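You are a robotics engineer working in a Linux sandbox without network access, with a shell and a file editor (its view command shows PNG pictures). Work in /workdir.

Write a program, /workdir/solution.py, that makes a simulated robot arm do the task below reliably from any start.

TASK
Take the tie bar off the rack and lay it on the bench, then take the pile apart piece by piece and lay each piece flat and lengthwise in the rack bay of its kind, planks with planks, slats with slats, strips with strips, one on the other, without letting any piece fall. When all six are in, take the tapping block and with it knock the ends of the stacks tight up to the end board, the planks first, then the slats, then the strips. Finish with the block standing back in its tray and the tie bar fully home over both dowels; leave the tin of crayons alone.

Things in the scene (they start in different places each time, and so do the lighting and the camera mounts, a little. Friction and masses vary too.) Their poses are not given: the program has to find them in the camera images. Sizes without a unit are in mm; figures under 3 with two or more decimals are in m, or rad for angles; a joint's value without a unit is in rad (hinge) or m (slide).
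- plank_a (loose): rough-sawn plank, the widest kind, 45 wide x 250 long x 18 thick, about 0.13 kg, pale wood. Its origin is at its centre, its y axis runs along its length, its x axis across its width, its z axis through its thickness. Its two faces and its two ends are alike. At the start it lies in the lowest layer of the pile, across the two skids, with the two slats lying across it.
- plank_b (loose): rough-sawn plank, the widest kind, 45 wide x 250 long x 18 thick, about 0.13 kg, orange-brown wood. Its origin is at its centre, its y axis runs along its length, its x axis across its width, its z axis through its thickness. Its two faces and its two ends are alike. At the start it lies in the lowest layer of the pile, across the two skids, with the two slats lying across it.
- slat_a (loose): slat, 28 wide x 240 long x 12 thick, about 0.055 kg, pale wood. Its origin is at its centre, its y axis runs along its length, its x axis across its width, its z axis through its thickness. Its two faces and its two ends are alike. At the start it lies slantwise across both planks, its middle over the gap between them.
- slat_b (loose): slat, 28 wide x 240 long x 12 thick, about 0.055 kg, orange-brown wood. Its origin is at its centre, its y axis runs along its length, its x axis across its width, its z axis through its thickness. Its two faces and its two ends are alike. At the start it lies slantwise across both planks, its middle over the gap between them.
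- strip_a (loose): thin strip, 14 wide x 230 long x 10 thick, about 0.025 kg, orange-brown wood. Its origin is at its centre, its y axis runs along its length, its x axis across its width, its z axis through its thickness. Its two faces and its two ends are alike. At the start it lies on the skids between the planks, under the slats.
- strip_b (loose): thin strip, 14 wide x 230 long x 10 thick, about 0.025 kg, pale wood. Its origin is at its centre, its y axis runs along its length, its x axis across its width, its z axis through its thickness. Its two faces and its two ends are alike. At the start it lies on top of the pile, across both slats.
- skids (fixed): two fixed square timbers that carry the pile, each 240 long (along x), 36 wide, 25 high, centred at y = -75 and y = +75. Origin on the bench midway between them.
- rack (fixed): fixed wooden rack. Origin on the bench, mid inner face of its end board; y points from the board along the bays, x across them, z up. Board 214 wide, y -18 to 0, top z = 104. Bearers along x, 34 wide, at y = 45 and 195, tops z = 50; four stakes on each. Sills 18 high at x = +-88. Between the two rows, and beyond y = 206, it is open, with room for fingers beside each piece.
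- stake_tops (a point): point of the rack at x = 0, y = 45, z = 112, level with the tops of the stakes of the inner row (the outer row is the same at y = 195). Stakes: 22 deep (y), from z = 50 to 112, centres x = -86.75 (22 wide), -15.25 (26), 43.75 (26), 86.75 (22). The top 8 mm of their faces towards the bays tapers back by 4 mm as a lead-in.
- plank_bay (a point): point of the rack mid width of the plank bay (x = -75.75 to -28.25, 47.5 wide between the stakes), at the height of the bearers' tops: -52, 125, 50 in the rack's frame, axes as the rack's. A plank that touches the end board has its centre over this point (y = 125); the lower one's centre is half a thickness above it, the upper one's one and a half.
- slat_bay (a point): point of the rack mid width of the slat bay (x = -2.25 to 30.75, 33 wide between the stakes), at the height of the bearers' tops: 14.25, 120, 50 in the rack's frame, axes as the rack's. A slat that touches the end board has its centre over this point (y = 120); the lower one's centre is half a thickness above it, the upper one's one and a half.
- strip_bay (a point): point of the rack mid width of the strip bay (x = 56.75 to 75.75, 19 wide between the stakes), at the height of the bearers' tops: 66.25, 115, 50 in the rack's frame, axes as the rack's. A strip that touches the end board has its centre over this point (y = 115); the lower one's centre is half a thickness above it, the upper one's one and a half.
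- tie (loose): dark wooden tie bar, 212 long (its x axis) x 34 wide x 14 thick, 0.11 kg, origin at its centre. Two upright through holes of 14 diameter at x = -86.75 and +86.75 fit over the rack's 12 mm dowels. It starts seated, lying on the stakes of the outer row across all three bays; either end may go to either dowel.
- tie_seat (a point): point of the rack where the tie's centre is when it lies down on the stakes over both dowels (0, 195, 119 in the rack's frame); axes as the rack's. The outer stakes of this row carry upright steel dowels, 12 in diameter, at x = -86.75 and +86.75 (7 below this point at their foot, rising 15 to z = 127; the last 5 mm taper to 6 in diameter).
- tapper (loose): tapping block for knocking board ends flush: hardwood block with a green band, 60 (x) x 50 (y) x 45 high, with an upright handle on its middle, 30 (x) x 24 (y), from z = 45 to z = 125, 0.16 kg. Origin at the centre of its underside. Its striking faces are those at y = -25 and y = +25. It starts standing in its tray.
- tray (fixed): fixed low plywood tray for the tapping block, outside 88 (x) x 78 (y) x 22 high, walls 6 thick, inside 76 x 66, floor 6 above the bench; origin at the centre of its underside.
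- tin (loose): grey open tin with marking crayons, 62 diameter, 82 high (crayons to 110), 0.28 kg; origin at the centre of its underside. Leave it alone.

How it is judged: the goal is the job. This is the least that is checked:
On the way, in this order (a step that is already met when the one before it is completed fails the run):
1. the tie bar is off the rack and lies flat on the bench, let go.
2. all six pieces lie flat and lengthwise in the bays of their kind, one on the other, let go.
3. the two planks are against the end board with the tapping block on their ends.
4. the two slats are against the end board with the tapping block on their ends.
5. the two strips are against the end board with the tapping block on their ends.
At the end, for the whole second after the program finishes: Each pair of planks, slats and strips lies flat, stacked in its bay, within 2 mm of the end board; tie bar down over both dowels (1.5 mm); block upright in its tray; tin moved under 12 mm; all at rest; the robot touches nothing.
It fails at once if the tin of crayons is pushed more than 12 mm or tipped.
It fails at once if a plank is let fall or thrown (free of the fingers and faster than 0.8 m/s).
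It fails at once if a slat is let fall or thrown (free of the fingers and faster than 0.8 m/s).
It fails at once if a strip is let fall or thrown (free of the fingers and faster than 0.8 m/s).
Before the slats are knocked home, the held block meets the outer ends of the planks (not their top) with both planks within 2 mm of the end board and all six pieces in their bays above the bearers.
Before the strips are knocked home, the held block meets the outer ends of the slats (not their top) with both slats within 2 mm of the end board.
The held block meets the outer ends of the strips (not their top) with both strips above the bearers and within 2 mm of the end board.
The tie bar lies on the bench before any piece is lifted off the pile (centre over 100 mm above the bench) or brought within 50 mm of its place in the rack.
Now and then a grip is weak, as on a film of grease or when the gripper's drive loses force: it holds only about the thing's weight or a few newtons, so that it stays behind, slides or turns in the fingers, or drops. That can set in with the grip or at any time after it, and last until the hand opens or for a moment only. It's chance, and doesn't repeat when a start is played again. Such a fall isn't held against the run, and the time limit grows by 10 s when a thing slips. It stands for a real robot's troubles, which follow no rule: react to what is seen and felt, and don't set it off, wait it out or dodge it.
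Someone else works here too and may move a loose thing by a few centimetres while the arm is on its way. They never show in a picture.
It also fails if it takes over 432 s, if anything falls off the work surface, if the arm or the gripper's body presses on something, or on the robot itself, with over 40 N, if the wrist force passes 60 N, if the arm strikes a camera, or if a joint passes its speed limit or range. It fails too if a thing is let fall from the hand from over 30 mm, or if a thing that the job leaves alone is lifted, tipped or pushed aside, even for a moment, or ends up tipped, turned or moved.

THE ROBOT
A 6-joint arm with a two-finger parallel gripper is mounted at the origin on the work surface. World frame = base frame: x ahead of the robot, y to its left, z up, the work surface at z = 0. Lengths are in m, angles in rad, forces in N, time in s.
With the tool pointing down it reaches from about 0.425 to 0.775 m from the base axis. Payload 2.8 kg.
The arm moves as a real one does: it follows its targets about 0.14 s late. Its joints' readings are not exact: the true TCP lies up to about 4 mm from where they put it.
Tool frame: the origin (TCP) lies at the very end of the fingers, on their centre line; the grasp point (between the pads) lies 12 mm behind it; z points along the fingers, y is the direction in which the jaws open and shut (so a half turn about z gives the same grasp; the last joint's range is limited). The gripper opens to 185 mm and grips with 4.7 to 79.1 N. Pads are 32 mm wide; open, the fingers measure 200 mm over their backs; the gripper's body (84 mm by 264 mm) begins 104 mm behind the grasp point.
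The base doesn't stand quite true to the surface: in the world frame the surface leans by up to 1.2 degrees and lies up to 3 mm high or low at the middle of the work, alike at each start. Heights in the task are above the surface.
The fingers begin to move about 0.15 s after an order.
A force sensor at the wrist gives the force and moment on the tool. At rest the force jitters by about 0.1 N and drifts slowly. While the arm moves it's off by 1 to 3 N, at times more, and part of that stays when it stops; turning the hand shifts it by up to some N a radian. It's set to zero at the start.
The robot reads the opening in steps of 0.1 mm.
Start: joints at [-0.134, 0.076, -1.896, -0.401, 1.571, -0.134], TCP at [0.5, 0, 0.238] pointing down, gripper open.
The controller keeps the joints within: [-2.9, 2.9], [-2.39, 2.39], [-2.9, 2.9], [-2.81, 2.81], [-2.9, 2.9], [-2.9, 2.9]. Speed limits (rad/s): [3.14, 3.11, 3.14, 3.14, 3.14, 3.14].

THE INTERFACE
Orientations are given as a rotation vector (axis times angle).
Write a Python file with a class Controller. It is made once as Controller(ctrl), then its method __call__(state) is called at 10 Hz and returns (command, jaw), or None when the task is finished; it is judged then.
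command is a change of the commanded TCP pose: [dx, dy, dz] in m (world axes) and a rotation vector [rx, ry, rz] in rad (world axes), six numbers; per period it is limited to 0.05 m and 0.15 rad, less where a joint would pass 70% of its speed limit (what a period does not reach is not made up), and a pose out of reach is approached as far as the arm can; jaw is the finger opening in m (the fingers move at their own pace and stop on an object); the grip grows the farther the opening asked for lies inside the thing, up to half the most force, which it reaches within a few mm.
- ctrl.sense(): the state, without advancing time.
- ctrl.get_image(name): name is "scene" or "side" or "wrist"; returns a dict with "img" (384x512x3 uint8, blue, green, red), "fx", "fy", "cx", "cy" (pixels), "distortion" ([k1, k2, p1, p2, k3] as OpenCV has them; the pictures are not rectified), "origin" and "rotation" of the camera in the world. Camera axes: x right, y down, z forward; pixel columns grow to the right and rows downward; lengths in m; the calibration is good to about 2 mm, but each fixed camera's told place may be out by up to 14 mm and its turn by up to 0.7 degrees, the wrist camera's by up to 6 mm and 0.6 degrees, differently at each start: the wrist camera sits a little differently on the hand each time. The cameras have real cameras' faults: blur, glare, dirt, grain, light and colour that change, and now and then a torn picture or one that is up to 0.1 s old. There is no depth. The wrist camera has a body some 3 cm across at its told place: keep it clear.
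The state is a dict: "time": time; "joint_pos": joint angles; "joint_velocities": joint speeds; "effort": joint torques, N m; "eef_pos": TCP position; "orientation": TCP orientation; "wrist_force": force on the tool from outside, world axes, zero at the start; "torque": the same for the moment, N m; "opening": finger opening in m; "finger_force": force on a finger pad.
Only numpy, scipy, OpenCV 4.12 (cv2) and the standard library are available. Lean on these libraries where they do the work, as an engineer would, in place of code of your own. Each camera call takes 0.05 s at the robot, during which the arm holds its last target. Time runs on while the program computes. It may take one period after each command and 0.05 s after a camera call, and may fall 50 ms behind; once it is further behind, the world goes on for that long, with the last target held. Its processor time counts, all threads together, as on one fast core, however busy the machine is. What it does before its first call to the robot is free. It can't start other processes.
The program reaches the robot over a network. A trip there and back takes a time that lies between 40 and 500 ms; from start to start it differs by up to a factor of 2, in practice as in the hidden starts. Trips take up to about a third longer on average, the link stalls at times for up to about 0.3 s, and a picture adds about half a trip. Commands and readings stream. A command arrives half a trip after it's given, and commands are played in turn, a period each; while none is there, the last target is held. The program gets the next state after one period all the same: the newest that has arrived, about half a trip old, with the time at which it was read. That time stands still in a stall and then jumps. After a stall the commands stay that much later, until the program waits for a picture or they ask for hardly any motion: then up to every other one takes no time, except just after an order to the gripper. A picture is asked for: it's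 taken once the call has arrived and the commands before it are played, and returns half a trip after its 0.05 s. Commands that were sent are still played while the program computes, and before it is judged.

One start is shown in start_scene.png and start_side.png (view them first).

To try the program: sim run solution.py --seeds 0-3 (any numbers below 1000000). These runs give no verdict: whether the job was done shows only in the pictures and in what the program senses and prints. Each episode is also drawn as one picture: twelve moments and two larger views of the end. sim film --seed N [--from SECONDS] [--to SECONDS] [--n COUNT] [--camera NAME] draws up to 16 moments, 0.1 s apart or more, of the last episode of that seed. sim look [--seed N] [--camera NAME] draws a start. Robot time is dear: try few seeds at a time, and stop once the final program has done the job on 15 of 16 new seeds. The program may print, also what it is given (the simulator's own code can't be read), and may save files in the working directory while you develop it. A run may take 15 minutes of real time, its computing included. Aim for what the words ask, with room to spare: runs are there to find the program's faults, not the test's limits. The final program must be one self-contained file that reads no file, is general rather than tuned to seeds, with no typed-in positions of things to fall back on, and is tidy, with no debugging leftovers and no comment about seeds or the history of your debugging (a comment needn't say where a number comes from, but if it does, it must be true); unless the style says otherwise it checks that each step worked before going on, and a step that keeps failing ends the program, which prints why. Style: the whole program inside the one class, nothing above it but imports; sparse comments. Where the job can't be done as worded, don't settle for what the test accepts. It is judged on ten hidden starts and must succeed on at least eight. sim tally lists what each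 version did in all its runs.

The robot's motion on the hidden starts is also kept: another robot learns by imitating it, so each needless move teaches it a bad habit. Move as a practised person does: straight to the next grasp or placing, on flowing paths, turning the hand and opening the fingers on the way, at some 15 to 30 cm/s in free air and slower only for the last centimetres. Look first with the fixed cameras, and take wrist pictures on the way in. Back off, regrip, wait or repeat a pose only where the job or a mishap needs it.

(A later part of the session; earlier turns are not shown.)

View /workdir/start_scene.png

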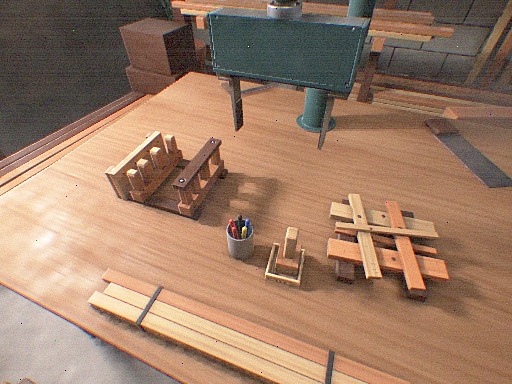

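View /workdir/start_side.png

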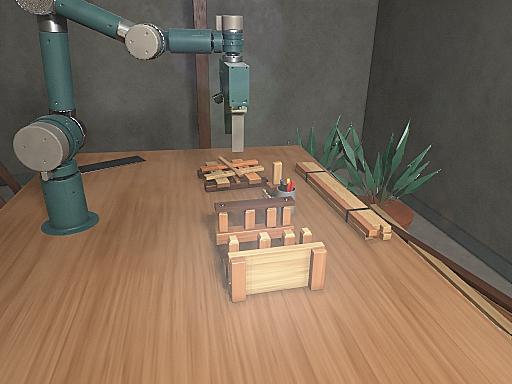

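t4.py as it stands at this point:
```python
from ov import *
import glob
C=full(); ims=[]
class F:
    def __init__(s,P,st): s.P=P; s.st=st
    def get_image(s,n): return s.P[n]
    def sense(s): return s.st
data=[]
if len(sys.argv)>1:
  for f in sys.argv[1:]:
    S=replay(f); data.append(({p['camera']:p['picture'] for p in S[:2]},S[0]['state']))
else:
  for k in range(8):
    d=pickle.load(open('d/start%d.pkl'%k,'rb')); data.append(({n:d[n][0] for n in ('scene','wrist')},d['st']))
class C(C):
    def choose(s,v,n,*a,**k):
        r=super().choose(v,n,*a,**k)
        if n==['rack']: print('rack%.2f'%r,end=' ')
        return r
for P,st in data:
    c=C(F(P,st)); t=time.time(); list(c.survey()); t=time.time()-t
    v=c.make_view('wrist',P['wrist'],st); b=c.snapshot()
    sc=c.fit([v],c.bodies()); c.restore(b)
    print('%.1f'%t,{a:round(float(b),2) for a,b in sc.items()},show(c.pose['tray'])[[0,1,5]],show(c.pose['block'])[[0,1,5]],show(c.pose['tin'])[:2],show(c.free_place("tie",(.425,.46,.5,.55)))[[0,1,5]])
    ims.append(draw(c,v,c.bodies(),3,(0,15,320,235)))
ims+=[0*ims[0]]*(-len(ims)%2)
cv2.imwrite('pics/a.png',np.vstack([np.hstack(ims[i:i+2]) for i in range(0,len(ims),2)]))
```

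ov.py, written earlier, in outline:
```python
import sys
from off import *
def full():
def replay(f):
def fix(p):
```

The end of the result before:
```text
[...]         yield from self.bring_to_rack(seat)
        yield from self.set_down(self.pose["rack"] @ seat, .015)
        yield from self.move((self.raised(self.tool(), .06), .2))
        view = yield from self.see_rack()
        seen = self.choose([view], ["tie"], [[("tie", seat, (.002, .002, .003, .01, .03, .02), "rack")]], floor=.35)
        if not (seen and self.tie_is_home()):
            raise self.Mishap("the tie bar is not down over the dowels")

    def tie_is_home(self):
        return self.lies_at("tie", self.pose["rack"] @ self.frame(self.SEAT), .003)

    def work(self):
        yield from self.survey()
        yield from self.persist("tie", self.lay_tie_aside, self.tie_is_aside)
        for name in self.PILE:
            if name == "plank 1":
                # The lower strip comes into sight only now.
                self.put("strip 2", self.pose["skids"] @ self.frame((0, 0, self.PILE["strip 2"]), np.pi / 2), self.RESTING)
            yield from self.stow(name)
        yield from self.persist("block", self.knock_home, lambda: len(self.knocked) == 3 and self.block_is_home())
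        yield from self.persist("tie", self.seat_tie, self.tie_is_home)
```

```bash
cd /workdir && sed -n 240,340p src/1vision.py; python3 ov.py d/run_9606_1624.pkl; python3 t4.py d/run_9606_1624.pkl; python3 ov.py d/run_9606_1624.pkl 0 1 2 3
```

View /workdir/pics/a.png

```text
        return edges.uv + offset[best][:, None] * edges.normal, peak[best] * mid[best] ** 2 / (mid[best] ** 2 + 1)

    def linearise(self, view, names, edges, target):
        points = np.zeros_like(edges.local)
        poses = [self.placed(view, name) for name in names]
        for k, T in enumerate(poses):
            points[edges.owner == k] = self.apply(T, edges.local[edges.owner == k])
        camera = self.camera_pose(view)
        uv = self.project(view, points)
        depth = (points - camera[:3, 3]) @ camera[:3, 2]
        slope = np.c_[edges.normal, -(edges.normal * uv).sum(1)] @ view.K @ camera[:3, :3].T / depth[:, None]

        def twist(T, rows):
            return np.c_[slope[rows] @ T[:3, :3], np.cross(points[rows] - T[:3, 3], slope[rows]) @ T[:3, :3]]

        J = np.zeros((len(points), len(self.cov)))
        J[:, self.slot(view.camera)] = -twist(camera, slice(None))
        for k, name in enumerate(names):
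            rows = edges.owner == k
            if name in self.pose:
                J[rows, self.slot(name)] = twist(poses[k], rows)
            if not self.on_hand(view, name):
                J[rows, :6] = -twist(self.pose["base"], rows)
        return J, ((target - uv) * edges.normal).sum(1)

    def fit(self, views, names, reach=0, known=None):
        """Correct the filter with the edges of the named things; returns the share of each one's edges seen."""
        prior, information = dict(self.pose), np.linalg.inv(self.cov)
        delta = np.zeros(len(self.cov))
        for sigma in (2., 1.3, .9):
            found = []
            for view in views:
                edges = self.visible_edges(view, names)
                if len(edges.uv):
                    shift = self.best_shift(view, edges, reach) if reach and sigma == 2 else 0
                    found.append((view, edges, *self.match(view, edges, shift, sigma)))
            if not found:
                return dict.fromkeys(names, 0.)
            owner, variance, weight = (np.concatenate([getattr(f[1], k) for f in found])
                                       for k in ("owner", "variance", "weight"))
            clear = np.concatenate([f[3] for f in found])
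            for scale in (max(reach, 2) if sigma == 2 else sigma, sigma, sigma / 2):
                J, error = map(np.concatenate, zip(*(self.linearise(v, names, e, t) for v, e, t, _ in found)))
                weighted = J.T * (clear / variance / (1 + (error / (1.5 * scale)) ** 2) ** 2)
                hessian = information + weighted @ J
                delta += np.linalg.solve(hessian, weighted @ error - information @ delta)
                for name, T in prior.items():
                    d = delta[self.slot(name)]
                    self.pose[name] = T @ self.frame(d[:3], rotvec=d[3:])
        self.cov = np.linalg.inv(hessian)
        seen = weight * clear * np.exp(-.5 * (error / .9) ** 2)
        if known:
            seen *= 1 - np.concatenate([self.explained(edges, target, known[v.camera]) for v, edges, target, _ in found])
        return {name: seen[owner == k].sum() / (weight[owner == k].sum() + .5) for k, name in enumerate(names)}

    @staticmethod
    def explained(edges, pixels, known):
        """Which matched pixels lie on a parallel edge of some other thing."""
        d = pixels[:, None] - known.uv
        return ((np.abs((d * known.normal).sum(2)) < 1.3) & (np.abs(edges.normal @ known.normal.T) > .985)
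                & (np.linalg.norm(d, axis=2) < np.linalg.norm(known.along, axis=1) + 2)).any(1)

    # ---- searching ----

    def layer(self, view, image, height, ignore):
        """The picture with a mask of where a level plane is in sight, and the camera's projection."""
        camera = self.camera_pose(view)
        grid = np.dstack([*np.meshgrid(np.arange(128) * 4 + 1.5, np.arange(96) * 4 + 1.5), np.ones((96, 128))])
        rays = grid.reshape(-1, 3) @ np.linalg.inv(view.K).T @ camera[:3, :3].T
        points = camera[:3, 3] + rays * ((height - camera[2, 3]) / np.minimum(rays[:, 2:], -.01))
        blocked = self.hidden(view, points, ["body", "left", "right", *ignore]).reshape(96, 128)
        free = cv2.erode(cv2.resize(np.float32(~blocked), (512, 384)), np.ones((5, 5)),
                         borderType=cv2.BORDER_CONSTANT, borderValue=0)
        return np.dstack([image, free]), view.K @ np.linalg.inv(camera)[:3]

    def plan_view(self, view, height, ignore=()):
        """The work area from above in 4 mm cells, and the cells' places."""
        layer, projection = self.layer(view, cv2.transform(np.log(view.raw + 25), self.COLOURS), height, ignore)
        corner = np.subtract(self.AREA, self.AREA_REACH)
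        shape = np.rint(np.divide(self.AREA_REACH, .002)).astype(int)
        plane = self.frame((*corner, height))[:, [0, 1, 3]] * (.004, .004, 1)
        top = cv2.warpPerspective(layer, projection @ plane, tuple(shape),
                                  flags=cv2.INTER_LINEAR | cv2.WARP_INVERSE_MAP)
        return top, corner + .004 * np.dstack(np.meshgrid(*map(np.arange, shape)))

    def rectangles(self, views, size, height, centre, reach, yaws, ignore=(), count=4):
        """Likeliest level rectangles of a size at a height, as (score, x, y, yaw)."""
        cell = .002 if max(reach) < .08 else .003 if max(reach) < .3 else .004
        length, width = size[0] / cell, size[1] / cell
        layers = [self.layer(view, view.image, height, ignore) for view in views]

        def slide(image, du, dv):
            return cv2.warpAffine(image, np.array([[1, 0, du], [0, 1, dv]], float), image.shape[::-1])

        def clarity(image, dx, dy, window):
            step = cv2.blur(cv2.Sobel(image, -1, dx, dy, ksize=1), window)
            step = np.sqrt(cv2.transform(step * step, np.float32([[1, 1, 1, 0]])))
            return .4 + image[..., 3] * (step / (step + 2) - .4)

        found = []
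        for yaw in yaws:
[(0, 'wr', 0.4, None), (1, 'sc', 0.9, None), (2, 'wr', 5.2, None), (3, 'wr', 6.0, None), (4, 'wr', 7.7, None), (5, 'sc', 8.3, None), (6, 'wr', 12.8, None), (7, 'wr', 18.2, 'tie'), (8, 'wr', 23.7, None), (9, 'wr', 30.6, None), (10, 'sc', 31.0, None), (11, 'wr', 35.7, None), (12, 'wr', 41.7, None), (13, 'sc', 42.3, None), (14, 'wr', 47.9, None), (15, 'wr', 53.5, None), (16, 'sc', 54.0, None), (17, 'wr', 59.4, None), (18, 'wr', 65.5, None), (19, 'sc', 65.9, None), (20, 'wr', 68.0, None), (21, 'wr', 73.3, None), (22, 'sc', 73.7, None), (23, 'wr', 75.9, None), (24, 'wr', 81.4, None), (25, 'sc', 81.9, None)]
rack0.69 2.3 {'rack': 0.26, 'skids': 0.48, 'tray': 0.57, 'block': 0.47, 'tin': 0.28, 'body': 0.73, 'left': 0.83, 'right': 0.87, 'tie': 0.44, 'strip 1': 0.3, 'slat 1': 0.22, 'slat 2': 0.3, 'plank 1': 0.72, 'plank 2': 0.54} [673.51  85.55  -3.67] [670.68  83.96  -6.6 ] [666.11 -36.8 ] [424.12  27.26 -86.32]
```

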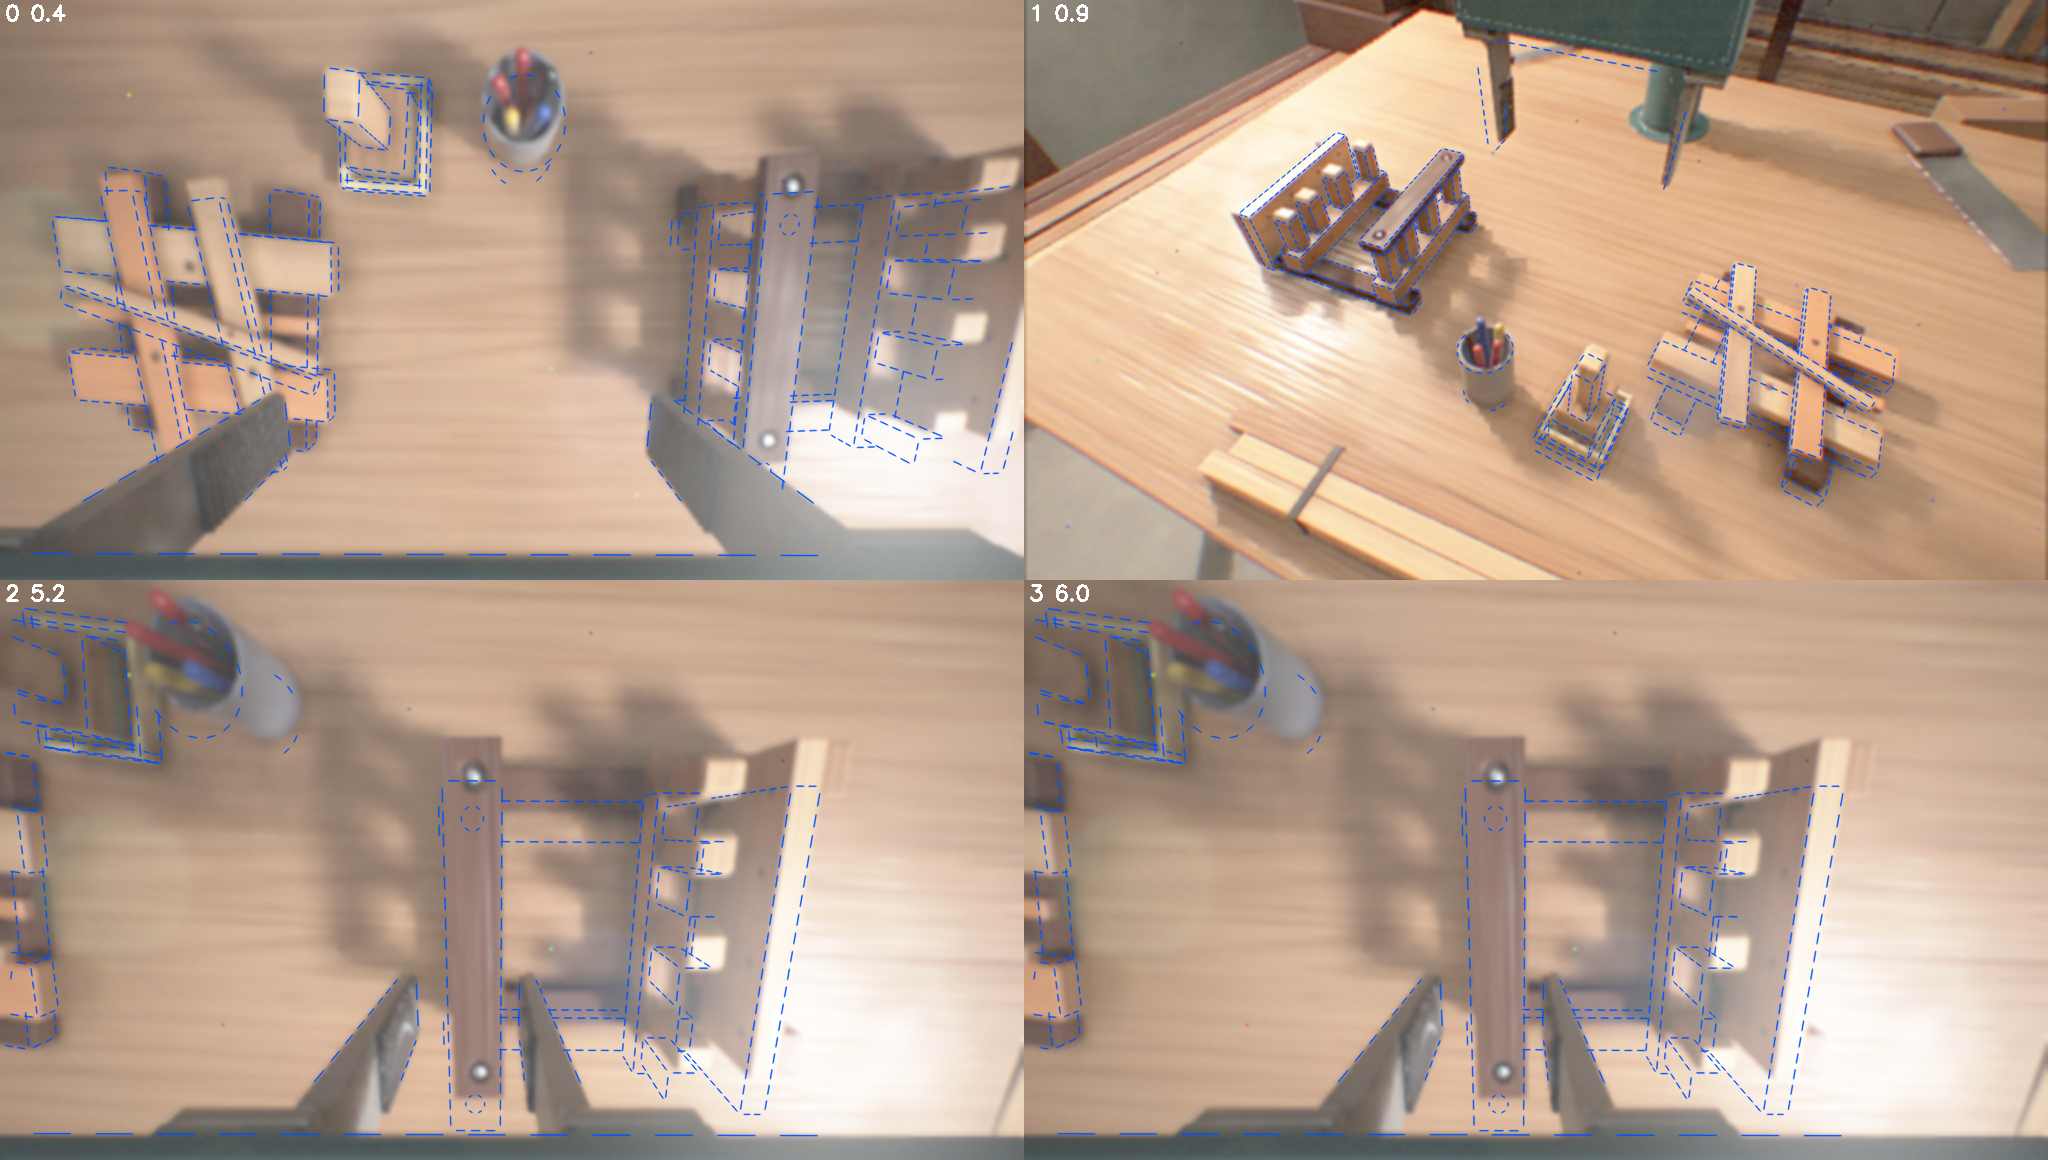

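```bash
cd /workdir && python3 ov.py d/run_9606_1624.pkl 6 8 9 11 14 17 20 23
```

View /workdir/pics/a.png

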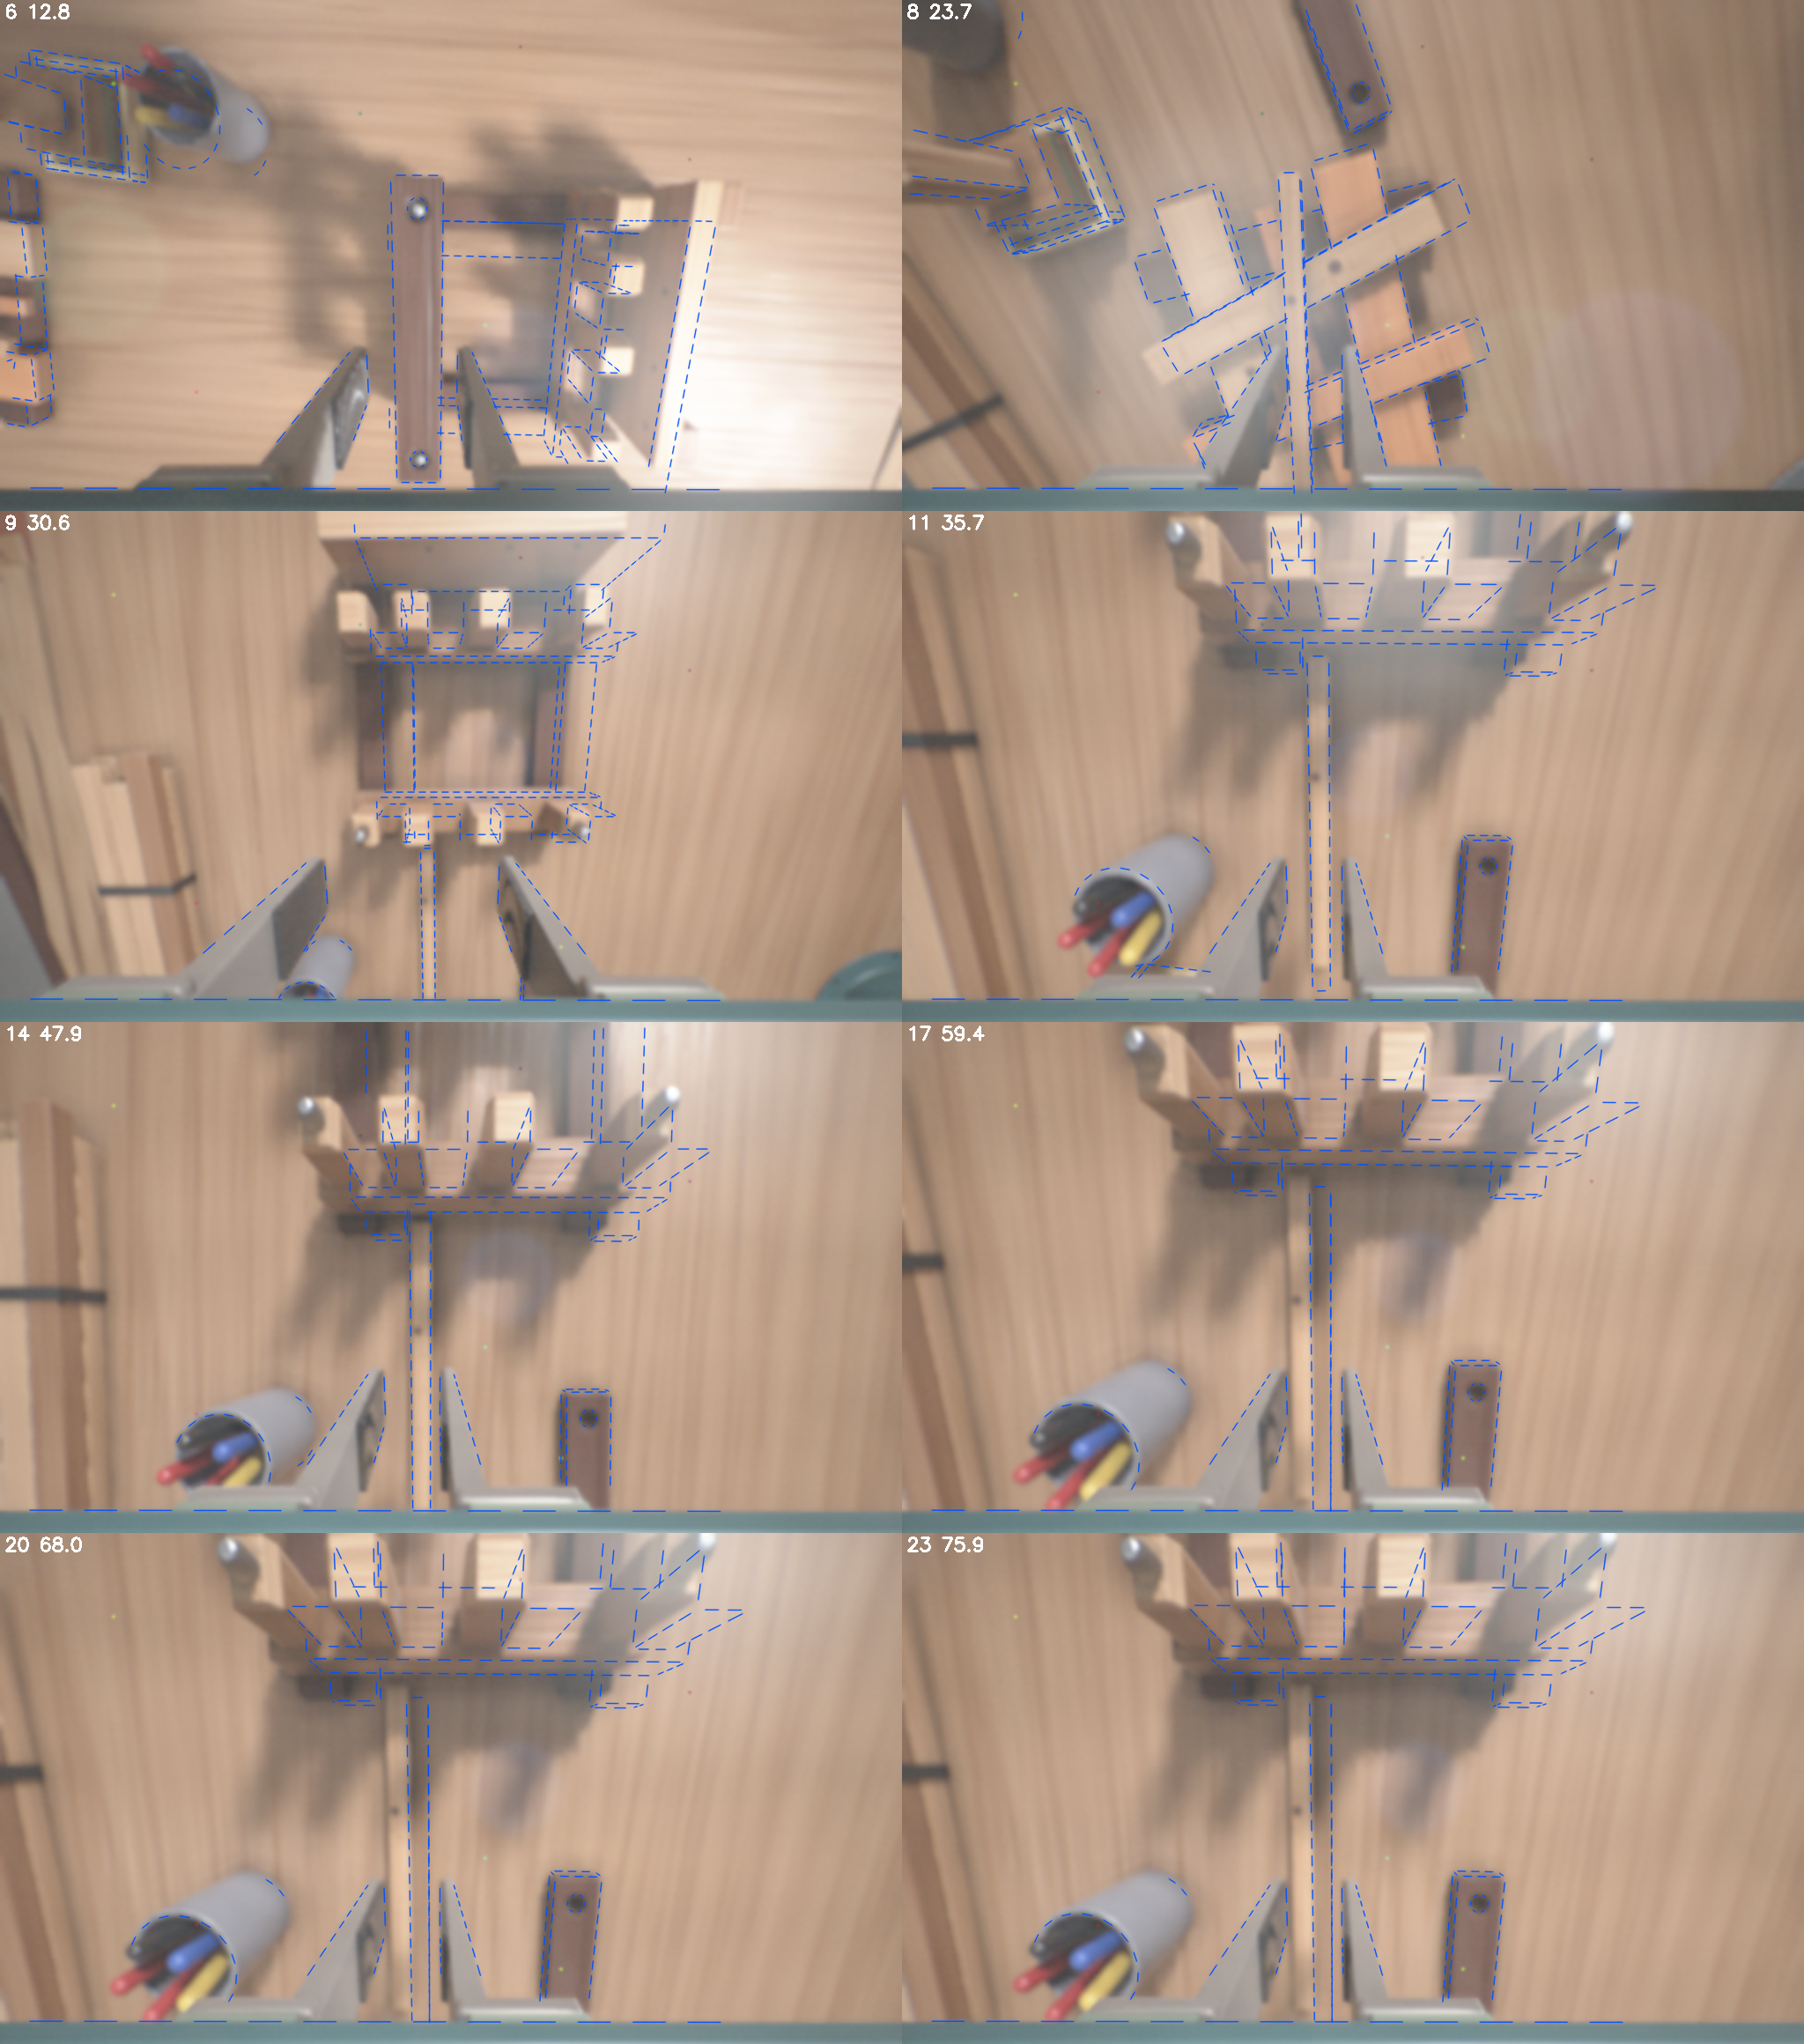

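```bash
cd /workdir && cat > t10.py <<'E'
from ov import *
import glob
C=full()
data=[]
for f in sorted(glob.glob('d/run_*.pkl')):
    S=replay(f); data.append((f,{p['camera']:p['picture'] for p in S[:2]},S[0]['state']))
class F:
    def __init__(s,P,st): s.P=P; s.st=st
    def get_image(s,n): return s.P[n]
    def sense(s): return s.st
def run(g):
    try:
        while 1: next(g)
    except StopIteration as e: return e.value
for f,P,st in data:
    if len(P)<2: continue
    c=C(F(P,st)); c.state=st
    w=run(c.look('wrist',0)); s=run(c.look('scene',0))
    c.fit([w],c.HAND[:2],8); c.fit([w],['body'],6); r=c.find_rack(s); b=c.snapshot(); T=c.pose['rack']
    e=c.visible_edges(w,['rack','tie']); print(f,'%.2f'%r,c.best_shift(w,e,28),end=' ')
    for reach in (12,28):
        c.restore(b); t=time.time(); sc=c.fit([w],['rack','tie'],reach); sc2=c.choose([w],['rack','tie'],[[]],3); t=time.time()-t
        print('| %.2f %.2f %.2f'%(sc['rack'],sc['tie'],sc2),((c.pose['rack']-T)[:3,3]*1e3).round(0),'%.2f'%t,end=' ')
    print()
E
python3 t10.py; sed -n 222,240p src/1vision.py
```

```text
d/run_10064_1603.pkl 0.66 [ 2 -4] | 0.70 0.71 0.71 [ 6. -3. -0.] 0.06 | 0.70 0.71 0.70 [ 6. -3. -0.] 0.07 
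d/run_10102_1641.pkl 0.69 [-3  4] | 0.58 0.63 0.65 [-5.  2.  0.] 0.04 | 0.58 0.64 0.66 [-6.  2.  0.] 0.06 
d/run_9606_1624.pkl 0.69 [ 4 10] | 0.25 0.44 0.35 [-15.  -4.   0.] 0.04 | 0.27 0.46 0.36 [-15.  -4.   0.] 0.05 
d/run_9641_1704.pkl 0.68 [ 8 -4] | 0.54 0.68 0.60 [ 7. -9.  0.] 0.06 | 0.54 0.68 0.60 [ 7. -9.  0.] 0.07 
d/run_9670_1505.pkl 0.71 [ 8 -5] | 0.60 0.68 0.64 [ 9. -9.  0.] 0.06 | 0.60 0.68 0.64 [ 9. -9.  0.] 0.07 
d/run_9818_1609.pkl 0.69 [3 5] | 0.56 0.67 0.62 [-8. -3.  0.] 0.06 | 0.56 0.67 0.62 [-8. -3.  0.] 0.07 
d/run_9837_1720.pkl 0.71 [4 1] | 0.66 0.67 0.67 [-2. -7.  0.] 0.05 | 0.66 0.67 0.68 [-2. -7.  0.] 0.06 
d/run_9943_1380.pkl 0.81 [ 1 -3] | 0.56 0.69 0.64 [ 4.  2. -0.] 0.05 | 0.56 0.69 0.64 [ 4.  2. -0.] 0.06 
d/run_9982_1816.pkl 0.79 [1 6] | 0.62 0.64 0.66 [-10.  -1.   0.] 0.06 | 0.62 0.64 0.66 [-10.  -1.   0.] 0.07 
d/run_9983_1727.pkl 0.77 [1 6] | 0.58 0.70 0.64 [-8. -1.  0.] 0.06 | 0.58 0.70 0.64 [-8. -1.  0.] 0.07 
        return np.linalg.norm(profile[:, 2:] - profile[:, :-2], axis=2)

    def best_shift(self, view, edges, reach):
        step = self.contrast(view, edges, int(1.5 * reach) + 1)
        step = step / (step + 2)
        shifts = np.mgrid[-reach:reach + 1, -reach:reach + 1].reshape(2, -1)
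        columns = np.rint(edges.normal @ shifts).astype(int) + step.shape[1] // 2
        return shifts[:, np.take_along_axis(step, columns, 1).sum(0).argmax()]

    def match(self, view, edges, shift, sigma):
        """Pixel of the likeliest picture edge for each sample, and how clear that edge is."""
        reach = int(2 * sigma) + 2
        edges.uv = edges.uv + shift
        step = self.contrast(view, edges, reach)
        left, mid, right = step[:, :-2], step[:, 1:-1], step[:, 2:]
        peak = (mid > left) & (mid >= right)
        offset = np.arange(1 - reach, reach) + peak * .5 * (left - right) / np.minimum(left - 2 * mid + right, -1e-9)
        best = np.arange(len(step)), (peak * mid / (mid + 5) * np.exp(-.5 * (offset / sigma) ** 2)).argmax(1)
        return edges.uv + offset[best][:, None] * edges.normal, peak[best] * mid[best] ** 2 / (mid[best] ** 2 + 1)
```

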